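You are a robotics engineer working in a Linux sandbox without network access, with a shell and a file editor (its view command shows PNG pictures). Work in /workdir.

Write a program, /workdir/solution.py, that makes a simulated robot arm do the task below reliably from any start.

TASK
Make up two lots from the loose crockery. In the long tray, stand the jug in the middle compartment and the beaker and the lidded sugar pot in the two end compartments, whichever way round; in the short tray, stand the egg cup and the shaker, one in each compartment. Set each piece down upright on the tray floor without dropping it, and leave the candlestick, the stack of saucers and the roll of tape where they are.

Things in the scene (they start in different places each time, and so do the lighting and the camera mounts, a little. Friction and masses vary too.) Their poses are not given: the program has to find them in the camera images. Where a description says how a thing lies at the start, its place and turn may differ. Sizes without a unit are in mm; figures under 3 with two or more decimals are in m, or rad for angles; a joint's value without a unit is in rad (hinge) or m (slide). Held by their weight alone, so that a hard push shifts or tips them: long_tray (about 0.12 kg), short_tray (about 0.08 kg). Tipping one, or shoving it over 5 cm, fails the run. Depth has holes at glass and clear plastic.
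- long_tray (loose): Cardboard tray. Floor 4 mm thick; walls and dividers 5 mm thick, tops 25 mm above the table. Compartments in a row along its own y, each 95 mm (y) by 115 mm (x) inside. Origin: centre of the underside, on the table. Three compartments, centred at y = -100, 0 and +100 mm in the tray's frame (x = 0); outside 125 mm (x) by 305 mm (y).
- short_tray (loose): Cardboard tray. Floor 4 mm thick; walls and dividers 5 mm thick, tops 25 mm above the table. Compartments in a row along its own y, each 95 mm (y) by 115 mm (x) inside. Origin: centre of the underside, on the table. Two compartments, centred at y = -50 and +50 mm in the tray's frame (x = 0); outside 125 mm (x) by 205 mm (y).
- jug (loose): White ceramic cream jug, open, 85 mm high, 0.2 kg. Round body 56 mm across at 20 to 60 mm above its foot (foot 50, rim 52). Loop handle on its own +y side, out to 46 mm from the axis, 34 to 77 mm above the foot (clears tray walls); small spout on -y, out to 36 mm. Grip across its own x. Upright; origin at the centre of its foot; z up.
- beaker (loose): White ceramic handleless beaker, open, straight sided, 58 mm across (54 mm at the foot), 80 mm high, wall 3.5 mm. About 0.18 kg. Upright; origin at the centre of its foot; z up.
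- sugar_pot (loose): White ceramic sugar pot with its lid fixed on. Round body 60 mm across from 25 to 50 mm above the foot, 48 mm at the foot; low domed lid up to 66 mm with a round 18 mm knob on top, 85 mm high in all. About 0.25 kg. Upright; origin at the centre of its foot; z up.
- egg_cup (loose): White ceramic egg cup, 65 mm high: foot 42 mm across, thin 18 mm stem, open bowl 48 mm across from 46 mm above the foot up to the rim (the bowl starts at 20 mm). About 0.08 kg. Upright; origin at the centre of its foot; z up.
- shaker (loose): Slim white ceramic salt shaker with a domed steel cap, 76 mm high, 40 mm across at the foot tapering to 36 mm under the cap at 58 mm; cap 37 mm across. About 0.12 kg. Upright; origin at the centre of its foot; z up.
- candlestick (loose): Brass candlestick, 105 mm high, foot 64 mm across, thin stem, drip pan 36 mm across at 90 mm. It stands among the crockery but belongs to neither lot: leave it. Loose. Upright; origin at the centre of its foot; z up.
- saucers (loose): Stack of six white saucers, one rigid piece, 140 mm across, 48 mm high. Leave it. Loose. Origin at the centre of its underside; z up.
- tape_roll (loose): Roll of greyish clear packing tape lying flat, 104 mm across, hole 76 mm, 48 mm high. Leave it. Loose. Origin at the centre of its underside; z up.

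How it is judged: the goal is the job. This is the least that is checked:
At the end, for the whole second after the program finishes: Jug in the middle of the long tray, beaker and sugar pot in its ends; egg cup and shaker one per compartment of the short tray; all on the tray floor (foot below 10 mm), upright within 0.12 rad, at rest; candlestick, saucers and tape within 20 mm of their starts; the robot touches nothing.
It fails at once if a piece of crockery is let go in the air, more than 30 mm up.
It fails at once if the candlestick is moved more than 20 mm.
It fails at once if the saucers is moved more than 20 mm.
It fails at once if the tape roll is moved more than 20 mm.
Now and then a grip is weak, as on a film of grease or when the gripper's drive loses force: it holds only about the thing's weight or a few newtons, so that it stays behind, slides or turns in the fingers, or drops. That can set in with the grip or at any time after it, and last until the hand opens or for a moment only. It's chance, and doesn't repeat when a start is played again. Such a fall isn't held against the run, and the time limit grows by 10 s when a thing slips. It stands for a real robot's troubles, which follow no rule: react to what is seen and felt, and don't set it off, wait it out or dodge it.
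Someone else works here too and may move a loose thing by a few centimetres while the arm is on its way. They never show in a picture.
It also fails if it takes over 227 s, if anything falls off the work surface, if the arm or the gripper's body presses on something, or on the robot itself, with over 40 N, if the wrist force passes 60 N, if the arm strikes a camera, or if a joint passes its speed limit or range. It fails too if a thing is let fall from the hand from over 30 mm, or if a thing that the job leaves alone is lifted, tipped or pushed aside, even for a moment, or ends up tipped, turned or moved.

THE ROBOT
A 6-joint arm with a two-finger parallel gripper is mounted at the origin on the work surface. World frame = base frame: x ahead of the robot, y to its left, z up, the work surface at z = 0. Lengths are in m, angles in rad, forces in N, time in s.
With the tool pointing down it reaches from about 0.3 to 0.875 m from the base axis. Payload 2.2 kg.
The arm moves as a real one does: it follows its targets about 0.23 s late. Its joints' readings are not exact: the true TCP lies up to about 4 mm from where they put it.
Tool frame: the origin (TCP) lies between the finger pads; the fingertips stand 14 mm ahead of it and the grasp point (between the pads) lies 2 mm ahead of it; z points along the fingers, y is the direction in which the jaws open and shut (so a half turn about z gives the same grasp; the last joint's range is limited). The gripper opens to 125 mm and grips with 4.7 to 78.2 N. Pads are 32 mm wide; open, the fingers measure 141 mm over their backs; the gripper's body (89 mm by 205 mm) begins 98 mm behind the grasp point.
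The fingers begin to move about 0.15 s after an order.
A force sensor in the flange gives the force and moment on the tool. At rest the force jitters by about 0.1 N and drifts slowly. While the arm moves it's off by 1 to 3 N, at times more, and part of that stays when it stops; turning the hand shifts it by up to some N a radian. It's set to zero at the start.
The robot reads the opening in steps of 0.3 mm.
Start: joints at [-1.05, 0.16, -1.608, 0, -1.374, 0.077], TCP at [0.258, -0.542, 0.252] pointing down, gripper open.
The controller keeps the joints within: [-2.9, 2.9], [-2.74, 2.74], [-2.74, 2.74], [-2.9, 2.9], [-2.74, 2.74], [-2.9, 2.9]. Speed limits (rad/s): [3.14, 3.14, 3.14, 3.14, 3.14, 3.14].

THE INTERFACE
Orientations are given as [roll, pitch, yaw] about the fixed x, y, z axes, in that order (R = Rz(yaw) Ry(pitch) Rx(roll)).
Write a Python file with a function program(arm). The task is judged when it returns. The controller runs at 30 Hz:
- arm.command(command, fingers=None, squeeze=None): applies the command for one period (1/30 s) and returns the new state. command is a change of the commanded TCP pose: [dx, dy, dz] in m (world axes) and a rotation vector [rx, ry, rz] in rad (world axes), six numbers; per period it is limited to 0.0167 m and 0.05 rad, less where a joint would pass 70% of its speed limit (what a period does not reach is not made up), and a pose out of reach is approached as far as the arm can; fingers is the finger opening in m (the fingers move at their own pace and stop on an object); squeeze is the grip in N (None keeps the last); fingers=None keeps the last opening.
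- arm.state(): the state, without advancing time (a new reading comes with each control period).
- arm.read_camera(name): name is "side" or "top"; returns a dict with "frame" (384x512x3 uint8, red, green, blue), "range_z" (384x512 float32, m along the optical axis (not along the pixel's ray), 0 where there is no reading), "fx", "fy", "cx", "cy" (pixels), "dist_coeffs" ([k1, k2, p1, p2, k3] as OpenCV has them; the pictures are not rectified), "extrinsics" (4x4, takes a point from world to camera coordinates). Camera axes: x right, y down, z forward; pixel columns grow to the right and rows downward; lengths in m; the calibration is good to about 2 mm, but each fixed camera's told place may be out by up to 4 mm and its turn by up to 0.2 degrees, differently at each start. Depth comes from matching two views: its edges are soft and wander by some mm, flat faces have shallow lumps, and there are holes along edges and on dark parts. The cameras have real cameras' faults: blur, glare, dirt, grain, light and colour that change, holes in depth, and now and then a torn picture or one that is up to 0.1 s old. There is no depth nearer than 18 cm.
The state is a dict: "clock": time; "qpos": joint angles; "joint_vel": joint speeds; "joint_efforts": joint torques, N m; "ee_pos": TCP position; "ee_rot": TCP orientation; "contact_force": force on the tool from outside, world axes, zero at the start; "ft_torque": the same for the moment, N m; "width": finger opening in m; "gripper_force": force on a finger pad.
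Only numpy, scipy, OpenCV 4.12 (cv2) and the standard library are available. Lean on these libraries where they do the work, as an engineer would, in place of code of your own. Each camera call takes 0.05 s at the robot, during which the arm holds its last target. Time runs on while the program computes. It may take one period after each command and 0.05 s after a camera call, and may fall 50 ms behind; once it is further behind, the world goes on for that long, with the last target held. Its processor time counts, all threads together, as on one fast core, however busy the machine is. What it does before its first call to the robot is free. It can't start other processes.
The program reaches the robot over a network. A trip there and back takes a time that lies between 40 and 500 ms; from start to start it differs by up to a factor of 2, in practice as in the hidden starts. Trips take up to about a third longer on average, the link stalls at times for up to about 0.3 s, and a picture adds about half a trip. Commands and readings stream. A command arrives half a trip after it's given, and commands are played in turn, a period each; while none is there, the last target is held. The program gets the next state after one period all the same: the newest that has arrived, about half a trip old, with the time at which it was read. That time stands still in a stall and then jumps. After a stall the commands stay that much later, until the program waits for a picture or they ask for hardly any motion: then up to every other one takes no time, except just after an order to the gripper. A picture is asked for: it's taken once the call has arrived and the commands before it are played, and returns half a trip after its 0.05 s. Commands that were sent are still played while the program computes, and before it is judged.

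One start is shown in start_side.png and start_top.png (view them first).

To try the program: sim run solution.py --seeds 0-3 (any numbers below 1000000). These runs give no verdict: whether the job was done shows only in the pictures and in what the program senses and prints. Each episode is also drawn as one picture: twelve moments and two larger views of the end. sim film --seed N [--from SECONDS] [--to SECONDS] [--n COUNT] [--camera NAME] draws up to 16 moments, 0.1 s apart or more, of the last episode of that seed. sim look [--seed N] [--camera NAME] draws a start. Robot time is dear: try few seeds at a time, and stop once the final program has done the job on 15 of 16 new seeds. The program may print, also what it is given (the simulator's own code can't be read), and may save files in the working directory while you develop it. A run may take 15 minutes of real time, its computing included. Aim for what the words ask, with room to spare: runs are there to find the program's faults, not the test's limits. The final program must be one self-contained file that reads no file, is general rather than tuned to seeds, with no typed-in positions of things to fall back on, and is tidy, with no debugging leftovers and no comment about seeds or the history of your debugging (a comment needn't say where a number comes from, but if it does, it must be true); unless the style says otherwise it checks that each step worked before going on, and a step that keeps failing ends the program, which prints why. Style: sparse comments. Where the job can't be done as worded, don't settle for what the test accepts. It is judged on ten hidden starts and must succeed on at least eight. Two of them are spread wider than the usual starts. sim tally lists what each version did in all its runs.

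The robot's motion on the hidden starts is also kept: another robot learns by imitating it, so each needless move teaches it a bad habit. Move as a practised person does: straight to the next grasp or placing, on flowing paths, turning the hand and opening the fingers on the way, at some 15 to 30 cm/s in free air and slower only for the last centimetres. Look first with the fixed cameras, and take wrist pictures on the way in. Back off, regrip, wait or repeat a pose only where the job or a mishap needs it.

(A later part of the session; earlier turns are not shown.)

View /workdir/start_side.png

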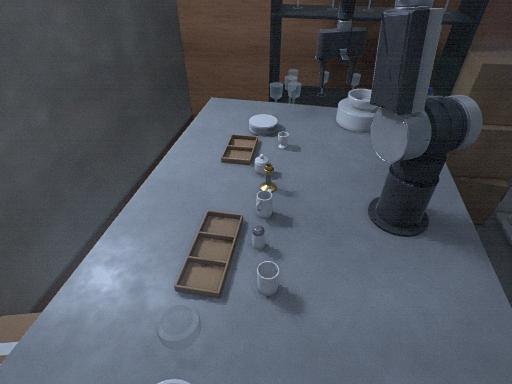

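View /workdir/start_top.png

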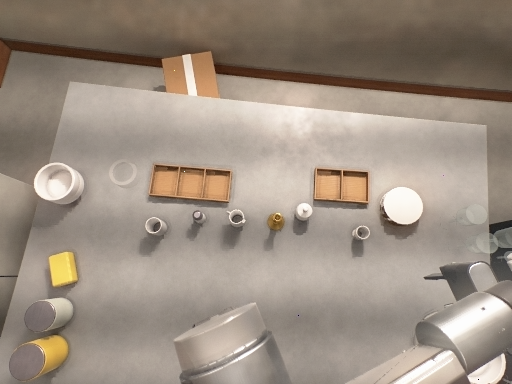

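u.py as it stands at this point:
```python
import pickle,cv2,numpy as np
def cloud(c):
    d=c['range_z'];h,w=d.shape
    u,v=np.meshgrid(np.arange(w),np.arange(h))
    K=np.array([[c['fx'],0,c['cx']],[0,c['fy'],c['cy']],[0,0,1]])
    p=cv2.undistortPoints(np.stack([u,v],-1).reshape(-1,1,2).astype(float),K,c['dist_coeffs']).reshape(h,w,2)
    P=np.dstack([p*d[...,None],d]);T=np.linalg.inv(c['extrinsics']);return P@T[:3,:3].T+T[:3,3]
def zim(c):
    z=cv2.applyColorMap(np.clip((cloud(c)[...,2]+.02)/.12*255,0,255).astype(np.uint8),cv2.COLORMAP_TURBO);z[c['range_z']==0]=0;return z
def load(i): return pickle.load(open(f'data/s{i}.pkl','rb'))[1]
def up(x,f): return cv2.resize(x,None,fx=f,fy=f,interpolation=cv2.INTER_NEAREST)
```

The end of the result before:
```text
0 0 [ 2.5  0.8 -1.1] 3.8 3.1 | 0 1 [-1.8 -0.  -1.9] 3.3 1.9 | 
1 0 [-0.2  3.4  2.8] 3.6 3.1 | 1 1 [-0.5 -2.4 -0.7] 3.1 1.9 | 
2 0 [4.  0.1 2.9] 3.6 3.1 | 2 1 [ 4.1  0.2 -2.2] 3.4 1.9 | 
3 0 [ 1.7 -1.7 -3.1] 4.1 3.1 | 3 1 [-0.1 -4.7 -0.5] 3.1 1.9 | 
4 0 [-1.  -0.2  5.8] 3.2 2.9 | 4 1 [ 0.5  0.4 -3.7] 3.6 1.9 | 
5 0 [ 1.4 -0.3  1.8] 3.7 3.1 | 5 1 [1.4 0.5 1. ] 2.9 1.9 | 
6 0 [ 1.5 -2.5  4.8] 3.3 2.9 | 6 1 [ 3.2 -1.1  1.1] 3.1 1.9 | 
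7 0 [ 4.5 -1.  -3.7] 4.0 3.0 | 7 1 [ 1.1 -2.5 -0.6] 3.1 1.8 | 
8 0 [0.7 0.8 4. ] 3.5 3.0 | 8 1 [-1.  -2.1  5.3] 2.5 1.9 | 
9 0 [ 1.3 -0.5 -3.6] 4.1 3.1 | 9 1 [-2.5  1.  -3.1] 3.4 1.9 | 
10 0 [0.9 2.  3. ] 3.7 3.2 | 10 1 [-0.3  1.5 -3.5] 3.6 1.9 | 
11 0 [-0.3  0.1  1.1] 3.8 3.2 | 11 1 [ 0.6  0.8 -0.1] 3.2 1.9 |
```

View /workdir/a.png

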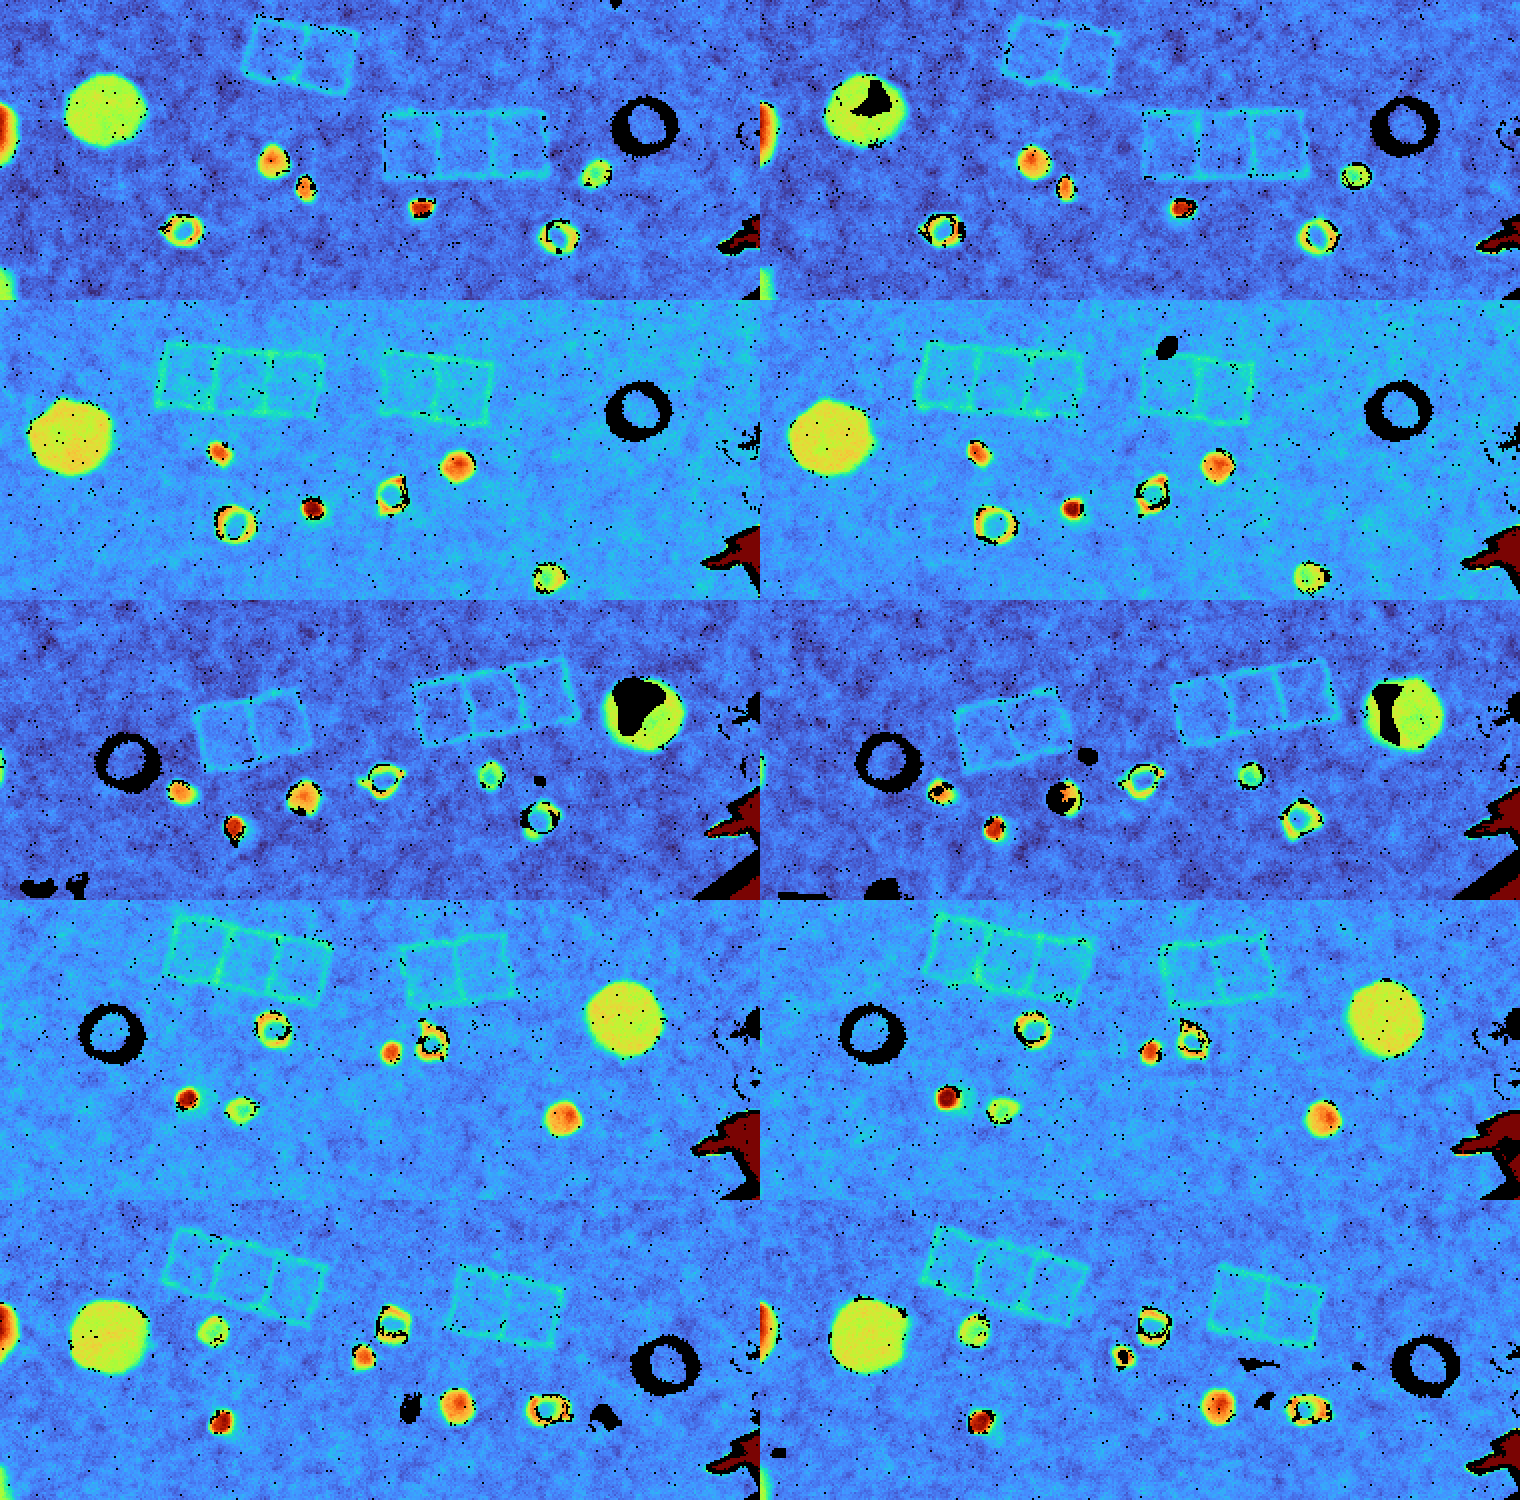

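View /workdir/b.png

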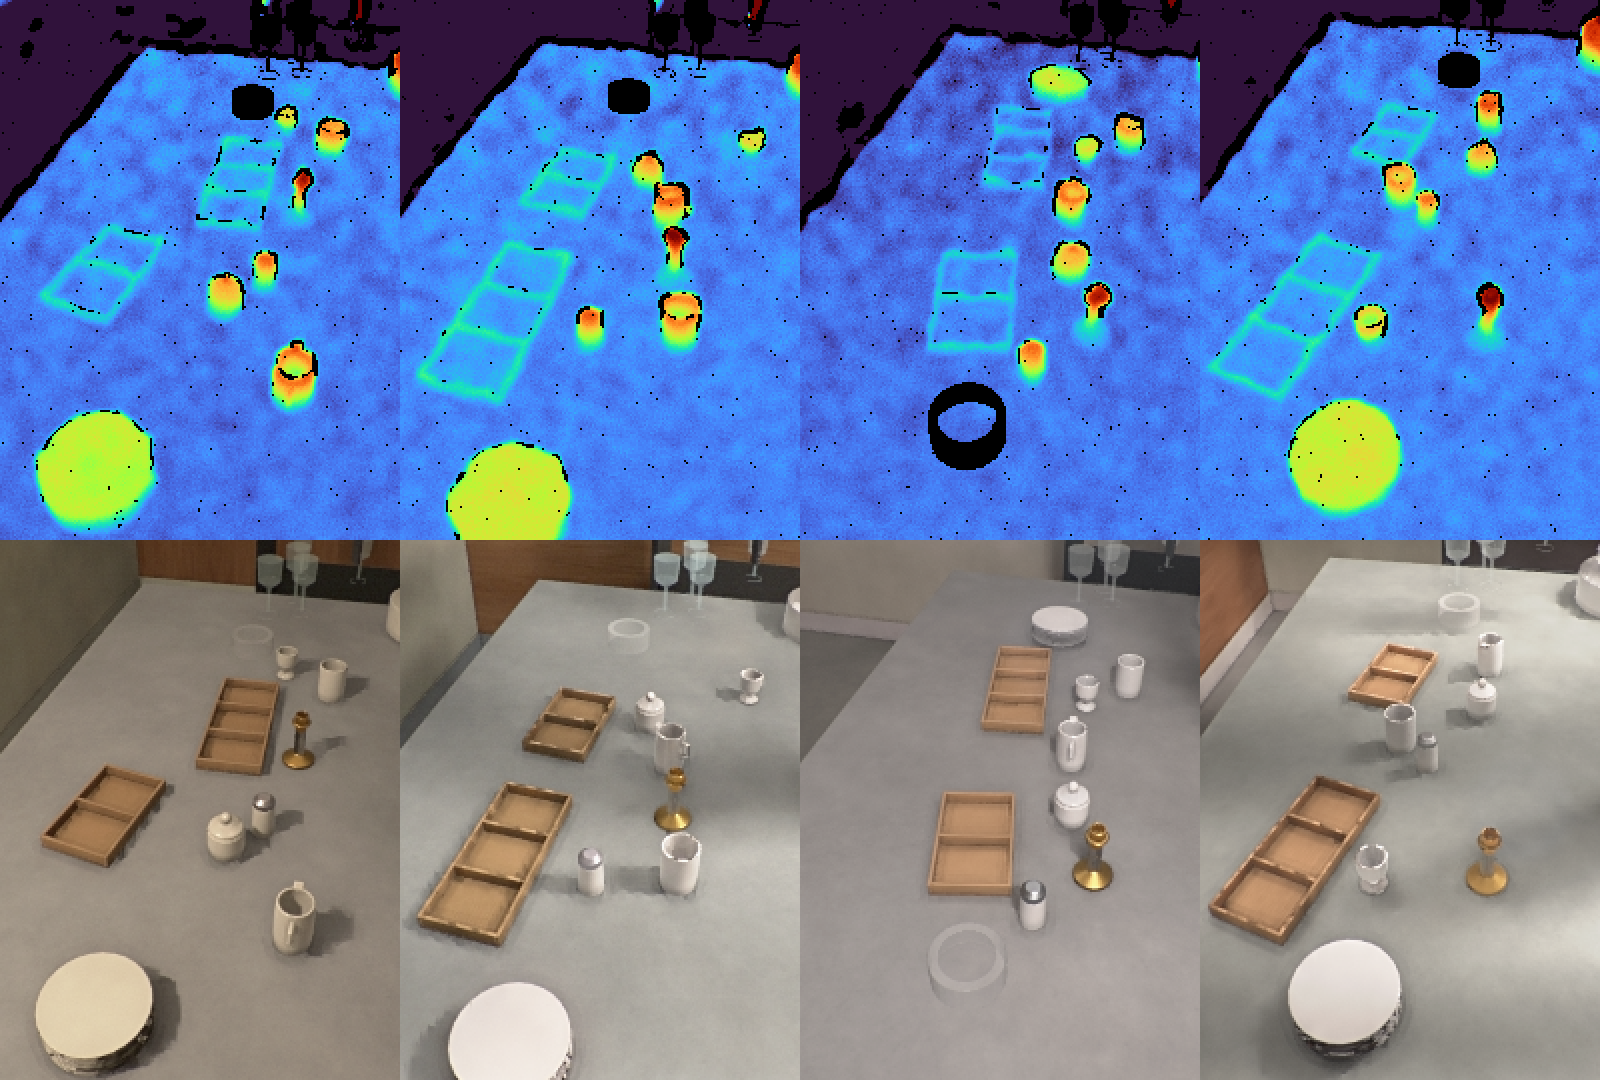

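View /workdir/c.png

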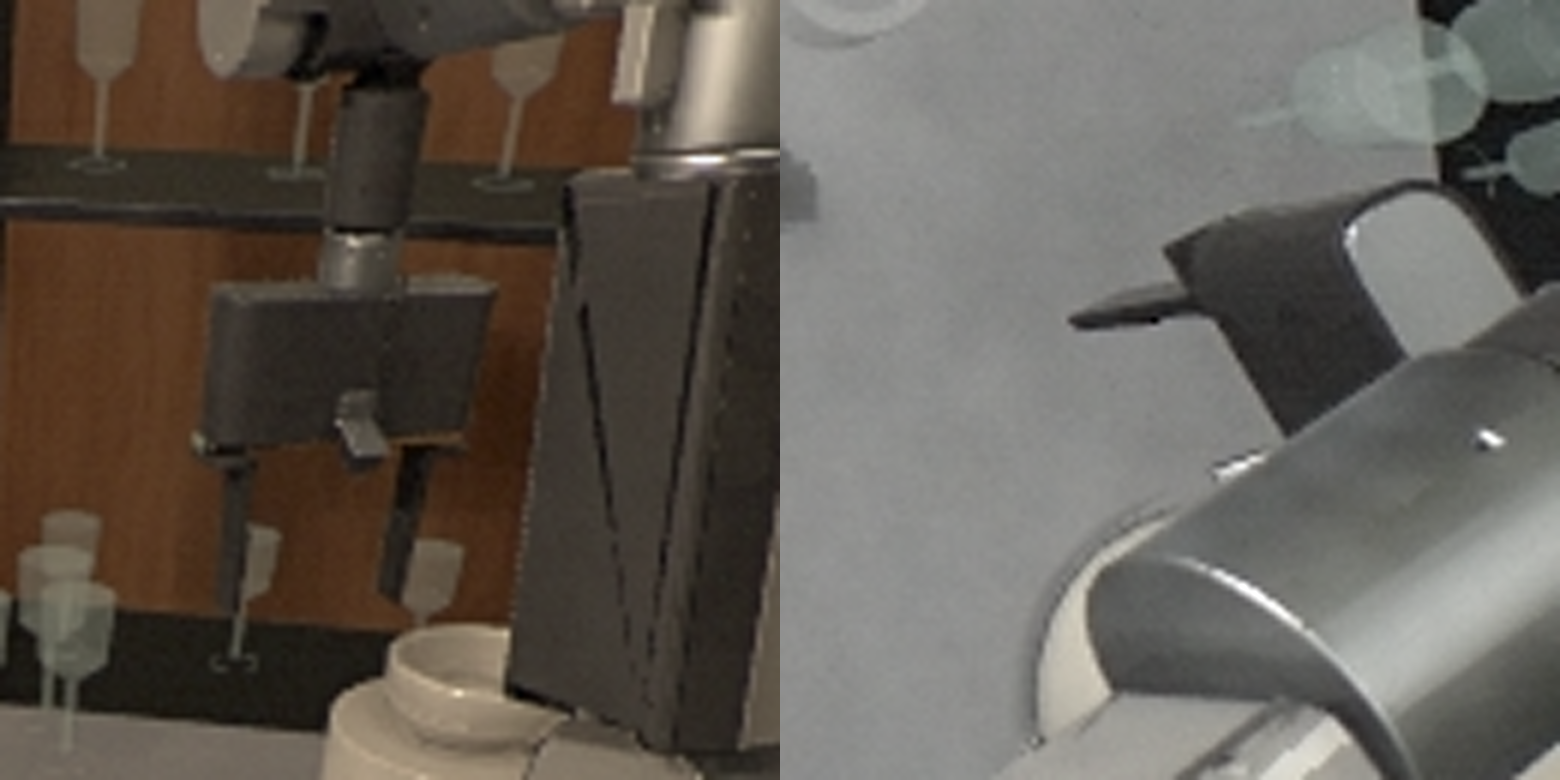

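```bash
cd /workdir; cat > perc.py <<'E'
"""Sort the crockery into the two trays, finding things by fitting their shapes to depth pictures."""
import cv2
import numpy as np
from scipy.optimize import linear_sum_assignment
from scipy.spatial.transform import Rotation

cv2.setNumThreads(1)

# ---------------------------------------------------------------- shapes

# Outlines (radius, height) in mm, from the foot's centre round to the top's.
OUTLINES = {
    "jug": [(0, 0), (25, 0), (28, 20), (28, 60), (26, 85), (23, 85), (24.5, 60), (22, 6), (0, 6)],
    "beaker": [(0, 0), (27, 0), (29, 20), (29, 80), (25.5, 80), (24, 6), (0, 6)],
    "sugar_pot": [(0, 0), (24, 0), (30, 25), (30, 50), (27, 58), (16, 64), (6, 66), (9, 76),
                  (6, 83), (0, 85)],
    "egg_cup": [(0, 0), (21, 0), (21, 4), (9, 10), (9, 20), (19, 30), (24, 46), (24, 65), (21, 65),
                (20, 46), (14, 31), (0, 26)],
    "shaker": [(0, 0), (20, 0), (18, 58), (18.5, 66), (12, 73), (0, 76)],
    "candlestick": [(32, 0), (32, 4), (8, 16), (7, 85), (18, 88), (18, 91), (12, 92), (12, 105),
                    (0, 105)],
    "saucers": [(62, 0), (70, 8), (70, 48), (0, 48)],
    "tape_roll": [(52, 0), (52, 48), (38, 48), (38, 0)],
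}
PIECES = ("jug", "beaker", "sugar_pot", "egg_cup", "shaker")
SLOTS = {"long_tray": (-0.1, 0.0, 0.1), "short_tray": (-0.05, 0.05)}
RADIUS = {n: max(r for r, _ in o) / 1000 for n, o in OUTLINES.items()}
HEIGHT = {n: max(z for _, z in o) / 1000 for n, o in OUTLINES.items()}
TRAY_FLOOR, TRAY_WALL = 0.004, 0.025


def polyline(corners, step):
    corners = np.array(corners, float)
    return np.vstack([np.linspace(a, b, int(np.linalg.norm(b - a) / step) + 2)
                      for a, b in zip(corners, corners[1:])])


def block(low, high, step):
    axes = [np.linspace(a, b, int((b - a) / step) + 2) if b > a else [a] for a, b in zip(low, high)]
    return np.stack(np.meshgrid(*axes), -1).reshape(-1, 3)


def surface(name, step):
    """Points on a thing's surface in its own frame; step in mm, result in m."""
    if name in SLOTS:
        half = 50 * len(SLOTS[name]) + 2.5
        parts = [block((-62.5, -half, 4), (62.5, half, 4), step)]
        parts += [block((x - 2.5, -half, 4), (x + 2.5, half, 25), 1.3 * step) for x in (-60, 60)]
        parts += [block((-62.5, y - 2.5, 4), (62.5, y + 2.5, 25), 1.3 * step)
                  for y in np.arange(2.5 - half, half, 100)]
    else:
        parts = []
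        for r, z in polyline(OUTLINES[name], step):
            a = np.linspace(0, 2 * np.pi, int(2 * np.pi * r / step) + 1, endpoint=False)
            parts.append(np.c_[r * np.cos(a), r * np.sin(a), np.full(len(a), z)])
    if name == "jug":
        handle = polyline([(0, 27, 74), (0, 43, 72), (0, 43, 50), (0, 28, 37)], step)
        parts.append((handle[:, None] + block((-3, -3, -3), (3, 3, 3), 3)).reshape(-1, 3))
        spout = polyline([(0, -25, 74), (0, -33, 82)], step)
        parts.append((spout[:, None] + block((-6, -3, -3), (6, 3, 3), 2)).reshape(-1, 3))
    return (np.vstack(parts) / 1000).astype(np.float32)


SURFACES = {n: surface(n, 1.7) for n in (*OUTLINES, *SLOTS)}


def turn(yaw):
    c, s = np.cos(yaw), np.sin(yaw)
    return np.array([[c, -s], [s, c]])


class Thing:
    def __init__(self, name, xy, yaw=0.0, z=0.0):
        self.name, self.xy, self.yaw, self.z = name, np.array(xy, float), float(yaw), z
        self.drawings = {}

    def at(self, xy=None, yaw=None, z=None):
        return Thing(self.name, self.xy if xy is None else xy, self.yaw if yaw is None else yaw,
                     self.z if z is None else z)

    def points(self):
        rot = Rotation.from_euler("z", self.yaw).as_matrix().astype(np.float32)
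        return SURFACES[self.name] @ rot.T + np.float32([*self.xy, self.z])

    def drawing(self, camera):
        if camera not in self.drawings:
            self.drawings[camera] = camera.draw(self.points())
        return self.drawings[camera]


# ---------------------------------------------------------------- seeing

FAT, SOFT = 3, 1.0
class Camera:
    """A fixed camera, its told pose corrected so that the table comes out at z = 0."""

    def __init__(self, shot):
        self.f = float(shot["fx"]), float(shot["fy"])
        self.c = float(shot["cx"]), float(shot["cy"])
        self.dist = [float(k) for k in shot["dist_coeffs"]]
        self.shape = h, w = shot["range_z"].shape
        matrix = np.array([[self.f[0], 0, self.c[0]], [0, self.f[1], self.c[1]], [0, 0, 1]])
        x, y = cv2.initInverseRectificationMap(matrix, np.array(self.dist), None, np.eye(3), (w, h),
                                               cv2.CV_32FC1)
        rays = np.dstack([x, y, np.ones_like(x)])
        pose = np.linalg.inv(shot["extrinsics"])
        self.rot, self.pos = pose[:3, :3], pose[:3, 3]
        p = (rays[::3, ::3] * shot["range_z"][::3, ::3, None]).reshape(-1, 3) @ self.rot.T + self.pos
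        p = p[(abs(p[:, 0] - 0.55) < 0.35) & (abs(p[:, 1]) < 0.65) & (abs(p[:, 2]) < 0.02)]
        basis, keep = np.c_[p[:, :2] - self.pos[:2], np.ones(len(p))], slice(None)
        for _ in range(3):
            plane = np.linalg.lstsq(basis[keep], p[keep, 2], rcond=None)[0]
            keep = abs(basis @ plane - p[:, 2]) < 0.007
        self.rot = Rotation.from_rotvec([-plane[1], plane[0], 0]).as_matrix() @ self.rot
        self.pos = self.pos - [0, 0, plane[2]]
        self.rays = rays @ self.rot.T.astype(np.float32)

    def project(self, points):
        p = (points - self.pos.astype(np.float32)) @ self.rot.astype(np.float32)
        x, y = p[..., 0] / p[..., 2], p[..., 1] / p[..., 2]
        k1, k2, p1, p2, k3 = self.dist
        r2 = x * x + y * y
        scale = 1 + r2 * (k1 + r2 * (k2 + r2 * k3)) + 2 * (p1 * y + p2 * x)
        return (self.f[0] * (x * scale + p2 * r2) + self.c[0],
                self.f[1] * (y * scale + p1 * r2) + self.c[1])

    def lift(self, rows, cols, z):
        """The points at height z on the rays of these pixels."""
        rays = self.rays[rows, cols]
        return (self.pos + rays * ((z - self.pos[2]) / rays[..., 2])[..., None]).astype(np.float32)

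    def draw(self, points):
        """Rows, columns and heights of the pixels a surface covers, fattened and blurred as in depth."""
        u, v = self.project(points)
        left, top = int(u.min()) - 5, int(v.min()) - 5
        w, h = int(u.max()) + 7 - left, int(v.max()) + 7 - top
        fine = np.zeros(4 * h * w, np.float32)
        np.maximum.at(fine, (2 * (v - top) + 0.5).astype(int) * 2 * w + (2 * (u - left) + 0.5).astype(int),
                      points[:, 2])
        fine = cv2.dilate(fine.reshape(2 * h, 2 * w), cv2.getStructuringElement(cv2.MORPH_ELLIPSE, (FAT, FAT)))
        patch = cv2.GaussianBlur(fine, (0, 0), 2 * SOFT)[::2, ::2]
        rows, cols = np.nonzero(patch > 0.002)
        z, rows, cols = patch[rows, cols], rows + top, cols + left
        inside = (rows >= 0) & (rows < self.shape[0]) & (cols >= 0) & (cols < self.shape[1])
        return rows[inside], cols[inside], z[inside]


class View:
    """Heights seen by one camera, with a weight that is zero at holes and where the arm hides the table."""

    def __init__(self, camera, shots, arm_points=None):
        self.camera = camera
        depth = np.array([s["range_z"] for s in shots])
        valid = (depth > 0).astype(np.float32)
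        count = valid.sum(0)
        total = ((np.float32(camera.pos[2]) + depth * camera.rays[..., 2]) * valid).sum(0)
        near = cv2.blur(count, (3, 3))
        self.z = np.where(count > 0, total / np.maximum(count, 1),
                          cv2.blur(total, (3, 3)) / np.maximum(near, 0.01))
        self.holes = 1 - count / len(shots)
        hidden = (self.z > 0.135).astype(np.uint8)
        if arm_points is not None:
            hidden[camera.draw(arm_points)[:2]] = 1
        self.open = 1 - cv2.dilate(hidden, np.ones((5, 5), np.uint8))
        self.weight = np.where(count > 0, 1, near / len(shots) * 0.5) * self.open

    def behind(self, things):
        """Layers: heights seen, heights explained by the given things, weights."""
        known = np.zeros_like(self.z)
        for thing in things:
            if thing.name != "tape_roll":
                rows, cols, z = thing.drawing(self.camera)
                known[rows, cols] = np.maximum(known[rows, cols], z)
        return self.camera, cv2.merge([self.z, known, self.weight])


def misfit(error):
    return np.sqrt(error * error + np.float32(0.007 ** 2))


def gains(thing, layers, moves, budget=1500):
    """How much better the pictures are explained with the thing shifted by each (dx, dy, dyaw)."""
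    moves = np.asarray(moves, np.float32)
    c, s = np.cos(moves[:, 2:]), np.sin(moves[:, 2:])
    x0, y0 = np.float32(thing.xy)
    got, best, whole = np.zeros(len(moves)), np.zeros(len(moves)), 1e-6
    for camera, image in layers:
        drawing = thing.drawing(camera)
        if len(drawing[0]) == 0:
            continue
        stride = len(drawing[0]) // budget + 1
        rows, cols, z = (a[::stride] for a in drawing)
        x, y = (camera.lift(rows, cols, z)[:, :2] - [x0, y0]).T.astype(np.float32)
        p = np.stack([c * x - s * y + x0 + moves[:, :1], s * x + c * y + y0 + moves[:, 1:2],
                      np.broadcast_to(z, (len(moves), len(z)))], -1)
        seen, known, weight = cv2.split(cv2.remap(image, *camera.project(p), cv2.INTER_LINEAR))
        both = np.maximum(z, known)
        got += stride * (weight * (misfit(seen - known) - misfit(seen - both))).sum(1)
        best += stride * (weight * (misfit(both - known) - 0.007)).sum(1)
        whole += stride * (misfit(z) - 0.007).sum()
    return got, best, whole


def grid(step, n, yaw_step=0.0, m=0):
    along = step * np.arange(-n, n + 1)
    moves = np.stack(np.meshgrid(along, along, yaw_step * np.arange(-m, m + 1)), -1).reshape(-1, 3)
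    return moves[np.argsort(np.linalg.norm(moves, axis=1), kind="stable")]


class Fit:
    """The best pose near a guess, with the gain there, its share of a perfect match and the share in view."""

    def __init__(self, guess, layers, reach):
        spin = int(guess.name in SLOTS)
        stages = [(grid(0.008, round(reach / 0.008), 0.08, 3 * spin * (reach > 0.03)), 250),
                  (grid(0.003, 2, 0.025, 2 * spin), 500), (grid(0.001, 2, 0.008, 2 * spin), 1000)]
        move = np.zeros(3)
        for moves, budget in stages:
            got, best, whole = gains(guess, layers, moves + move, budget)
            i = np.argmax(got)
            move = move + moves[i]
        self.thing = guess.at(guess.xy + move[:2], guess.yaw + move[2])
        self.gain, self.match, self.visible = got[i], got[i] / max(best[i], 1e-6), best[i] / whole


def fit_turning(guess, layers, reach):
    fit = Fit(guess, layers, reach)
    if guess.name != "jug":
        return fit
    for offsets in (np.radians(np.arange(0, 360, 20)), np.radians([-10, -5, 0, 5, 10])):
        tries = [fit.thing.at(yaw=fit.thing.yaw + a) for a in offsets]
        best = max(tries, key=lambda t: gains(t, layers, grid(0.002, 1))[0].max())
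        fit = Fit(best, layers, 0)
    return fit


CELL = 0.004
MAP_X, MAP_Y = np.arange(0.15, 0.98, CELL), np.arange(-0.72, 0.72, CELL)


def overhead(camera, image, z):
    """An image resampled onto the table map as if everything lay at height z."""
    p = np.stack(np.meshgrid(MAP_X, MAP_Y, [z], indexing="ij"), -1)[:, :, 0].astype(np.float32)
    return cv2.remap(image, *camera.project(p), cv2.INTER_LINEAR)


def peak(score):
    i, j = np.unravel_index(np.argmax(score), score.shape)
    return score[i, j], np.array([MAP_X[i], MAP_Y[j]])


def ring(inner, outer, size=0.1):
    a = CELL * np.arange(-round(size / CELL), round(size / CELL) + 1)
    r = np.hypot(a[:, None], a)
    mask = ((r >= inner) & (r < outer)).astype(np.float32)
    return mask / mask.sum()


def find_tape(top):
    """Clear tape shows as a ring of holes in the depth."""
    holes = overhead(top.camera, (top.holes * top.open).astype(np.float32), 0.024)
    score, xy = peak(cv2.filter2D(holes, -1, ring(0.038, 0.052) - ring(0, 0.02) - ring(0.07, 0.085)))
    return Thing("tape_roll", xy) if score > 0.3 else None


def find_saucers(top):
    level = (abs(top.z - HEIGHT["saucers"]) < 0.012) * top.weight - (top.z < 0.02) * top.weight
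    level = overhead(top.camera, level.astype(np.float32), HEIGHT["saucers"])
    return Thing("saucers", peak(cv2.filter2D(level, -1, ring(0, 0.068) - ring(0.078, 0.095)))[1])


def find_tray(name, top, others):
    z, known, weight = cv2.split(top.behind(others)[1])
    tall = cv2.dilate((z > 0.034).astype(np.uint8), np.ones((7, 7), np.uint8))
    low = np.clip(z, -0.005, 0.022) * weight * (1 - tall) * (known < 0.003)
    low = overhead(top.camera, low, 0.02)
    walls = SURFACES[name][SURFACES[name][:, 2] > 0.024, :2]
    found = []
    for yaw in np.radians(np.arange(-90, 90, 5)):
        kernel = np.zeros((95, 95), np.float32)
        kernel[tuple(np.round(walls @ turn(yaw).T / CELL).astype(int).T + 47)] = 1
        kernel /= kernel.sum()
        kernel = cv2.GaussianBlur(kernel, (0, 0), 1) - cv2.GaussianBlur(kernel, (0, 0), 4)
        found.append((*peak(cv2.filter2D(low, -1, kernel)), yaw))
    return Thing(name, *max(found, key=lambda f: f[0])[1:])


def find_spots(views, others, limit, above=0.04):
    """Places where something stands that the known things don't explain."""
    votes = np.zeros((len(MAP_X), len(MAP_Y)), np.float32)
    for view in views:
        z, known, weight = cv2.split(view.behind(others)[1])
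        p = view.camera.lift(*np.nonzero(mask := (z > above) & (z > known + 0.02) & (weight == 1)), z[mask])
        area = ((p - view.camera.pos) ** 2).sum(1)
        votes += np.histogram2d(p[:, 0], p[:, 1], votes.shape, weights=area, range=[
            (a[0] - CELL / 2, a[-1] + CELL / 2) for a in (MAP_X, MAP_Y)])[0]
    votes = cv2.GaussianBlur(cv2.filter2D(np.minimum(votes, 4), -1, ring(0, 0.028, 0.03)), (0, 0), 1.5)
    radius = np.hypot(MAP_X[:, None], MAP_Y)
    votes[(radius < 0.26) | (radius > 0.88) | (abs(MAP_Y) > 0.64)] = 0
    spots = []
    while len(spots) < limit and peak(votes)[0] > 0.12:
        spots.append(peak(votes)[1])
        votes[np.hypot(MAP_X[:, None] - spots[-1][0], MAP_Y - spots[-1][1]) < 0.048] = 0
    return spots


def without(things, name):
    return [t for n, t in things.items() if n != name]


def survey(top, side):
    """Find everything; returns the things and how well each matched."""
    views, things = (top, side), {}
    things["saucers"] = Fit(find_saucers(top), [top.behind([])], 0.016).thing
    for name in SLOTS:
        others = list(things.values())
        things[name] = Fit(find_tray(name, top, others), [top.behind(others)], 0.008).thing
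    names = (*PIECES, "candlestick")
    spots = find_spots(views, things.values(), 9)
    if len(spots) < len(names):
        return things, {"crockery": 0.0}
    layers = [top.behind(things.values())]
    fits = [[Fit(Thing(n, xy), layers, 0.016) for xy in spots] for n in names]
    rows, cols = linear_sum_assignment([[f.gain * (f.match > 0.4) for f in row] for row in fits], maximize=True)
    things.update({names[r]: fits[r][c].thing for r, c in zip(rows, cols)})

    # Each camera's told place is a little out: meet in the middle.
    gaps = [Fit(things[n], [side.behind(without(things, n))], 0.016).thing.xy - things[n].xy
            for n in (*names, "saucers")]
    gap = np.median(gaps, axis=0)
    top.camera.pos[:2] += gap / 2
    side.camera.pos[:2] -= gap / 2
    things = {n: t.at(t.xy + gap / 2) for n, t in things.items()}

    # With both views, settle which is which.
    slots = [things[n] for n in names]
    fits = []
    for name in names:
        layers = [v.behind(without(things, name)) for v in views]
        alike = [g for g in (("jug", "beaker"),) if name in g] or [(name,)]
        fits.append({n: fit_turning(Thing(n, things[name].xy), layers, 0) for n in alike[0]})
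    table = [[f[n].gain if n in f else -1e3 for f in fits] for n in names]
    DBG.update(gap=gap, gaps=np.array(gaps)-gap, table=np.array(table), spots=len(spots))
    quality = {}
    for r, c in zip(*linear_sum_assignment(table, maximize=True)):
        things[names[r]], quality[names[r]] = fits[c][names[r]].thing, fits[c][names[r]].match
    for name in (*SLOTS, "saucers"):
        fit = Fit(things[name], [v.behind(without(things, name)) for v in views], 0)
        things[name], quality[name] = fit.thing, fit.match
    tape = find_tape(top)
    if tape:
        things["tape_roll"] = tape
    return things, quality
DBG={}
E
cat > t1.py <<'E'
from u import *
import perc,time,sys
from perc import *
np.set_printoptions(precision=2,suppress=True,linewidth=200)
ims=[];res={}
for i in range(12):
    o=load(i);t=time.process_time()
    ct,cs=Camera(o[0][1]),Camera(o[1][1])
    top,side=View(ct,[o[0][1],o[2][1]]),View(cs,[o[1][1]])
    th,q=survey(top,side);T=DBG['table']
    print(i,'%.2fs'%(time.process_time()-t),DBG['spots'],'gap',DBG['gap']*1000,'sd',DBG['gaps'].std(0)*1000,'jb %.2f %.2f'%(T[0,0]-T[1,0],T[0,1]-T[1,1]),{k[:5]:round(float(v),2) for k,v in q.items()})
    im=cv2.resize(o[0][1]['frame'][...,::-1],None,fx=2,fy=2,interpolation=cv2.INTER_CUBIC)
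    for n,t in th.items():
        p=t.points(); 
        u,v=ct.project(np.float32([[*t.xy,HEIGHT.get(n,.025)],[*(t.xy+turn(t.yaw)@[0,.046]),.075]]));u=u*2+.5;v=v*2+.5
        cv2.putText(im,n[:3],(int(u[0])+14,int(v[0])+28),0,.45,(255,0,0));cv2.circle(im,(round(u[0]),round(v[0])),1,(0,0,255),-1)
        if n=='jug': cv2.circle(im,(round(u[1]),round(v[1])),2,(0,160,0),-1)
        if n in SLOTS:
            u,v=ct.project(p[p[:,2]>.024][::23]);im[np.round(v*2+.5).astype(int),np.round(u*2+.5).astype(int)]=(255,0,0)
    ims.append(im[260:560,140:900]);res[i]={n:(t.xy,t.yaw) for n,t in th.items()}
cv2.imwrite('a.png',np.vstack([np.hstack(ims[i*2:i*2+2]) for i in range(6)]))
pickle.dump(res,open('res.pkl','wb'))
E
OMP_NUM_THREADS=1 OPENBLAS_NUM_THREADS=1 python3 t1.py
```

View /workdir/a.png

```text
0 0.61s 9 gap [-1. -1.] sd [8.53 8.72] jb 3.49 -0.13 {'jug': 1.11, 'beake': 0.74, 'sugar': 0.85, 'egg_c': 0.85, 'shake': 0.66, 'candl': 0.51, 'long_': 0.42, 'short': 0.34, 'sauce': 0.86}
1 0.60s 9 gap [ 3. -2.] sd [2.53 2.8 ] jb -1.55 -4.60 {'jug': 0.52, 'beake': 0.63, 'sugar': 0.81, 'egg_c': 0.82, 'shake': 0.61, 'candl': 0.76, 'long_': 0.34, 'short': 0.4, 'sauce': 0.9}
2 0.60s 9 gap [3. 0.] sd [2.44 4.06] jb -1.84 1.03 {'jug': 0.39, 'beake': 0.54, 'sugar': 0.84, 'egg_c': 0.81, 'shake': 0.64, 'candl': 0.7, 'long_': 0.4, 'short': 0.28, 'sauce': 0.86}
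3 0.59s 9 gap [-2. -4.] sd [8.14 7.78] jb 3.11 0.78 {'jug': 1.13, 'beake': 0.46, 'sugar': 0.72, 'egg_c': 0.97, 'shake': 0.69, 'candl': 0.62, 'long_': 0.37, 'short': 0.41, 'sauce': 0.89}
4 0.61s 9 gap [  4. -11.] sd [10.3  15.33] jb 2.81 0.89 {'jug': 1.14, 'beake': 0.48, 'sugar': 0.74, 'egg_c': 0.9, 'shake': 0.59, 'candl': 0.05, 'long_': 0.44, 'short': 0.3, 'sauce': 0.81}
5 0.55s 9 gap [1. 0.] sd [7.13 8.77] jb 2.86 1.05 {'jug': 1.12, 'beake': 0.45, 'sugar': 0.76, 'egg_c': 0.86, 'shake': 0.72, 'candl': 0.53, 'long_': 0.42, 'short': 0.44, 'sauce': 0.86}
6 0.64s 9 gap [3. 0.] sd [9.96 8.65] jb -0.88 3.62 {'jug': 1.12, 'beake': 0.6, 'sugar': 0.59, 'egg_c': 0.99, 'shake': 0.7, 'candl': 0.67, 'long_': 0.52, 'short': 0.33, 'sauce': 0.88}
7 0.64s 9 gap [5. 0.] sd [10.17  8.48] jb 3.39 -0.66 {'jug': 1.12, 'beake': 0.59, 'sugar': 0.83, 'egg_c': 0.85, 'shake': 0.82, 'candl': 0.64, 'long_': 0.44, 'short': 0.56, 'sauce': 0.83}
8 0.63s 9 gap [-1.  0.] sd [8.2  9.94] jb 3.23 -5.17 {'jug': 1.13, 'beake': 0.58, 'sugar': 0.76, 'egg_c': 0.85, 'shake': 0.66, 'candl': 0.58, 'long_': 0.34, 'short': 0.28, 'sauce': 0.8}
9 0.61s 9 gap [-1.  1.] sd [ 8.85 10.25] jb 3.18 0.70 {'jug': 1.12, 'beake': 0.47, 'sugar': 0.8, 'egg_c': 0.7, 'shake': 0.8, 'candl': 0.7, 'long_': 0.21, 'short': 0.38, 'sauce': 0.79}
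10 0.62s 9 gap [ 0. -1.] sd [8.86 9.51] jb 3.35 0.88 {'jug': 1.13, 'beake': 0.4, 'sugar': 0.76, 'egg_c': 0.82, 'shake': 0.8, 'candl': 0.75, 'long_': 0.39, 'short': 0.22, 'sauce': 0.75}
11 0.62s 9 gap [ 5. -6.] sd [10.56  7.21] jb 3.27 -0.15 {'jug': 1.13, 'beake': 0.57, 'sugar': 0.82, 'egg_c': 0.84, 'shake': 0.72, 'candl': 0.85, 'long_': 0.46, 'short': 0.39, 'sauce': 0.87}
```

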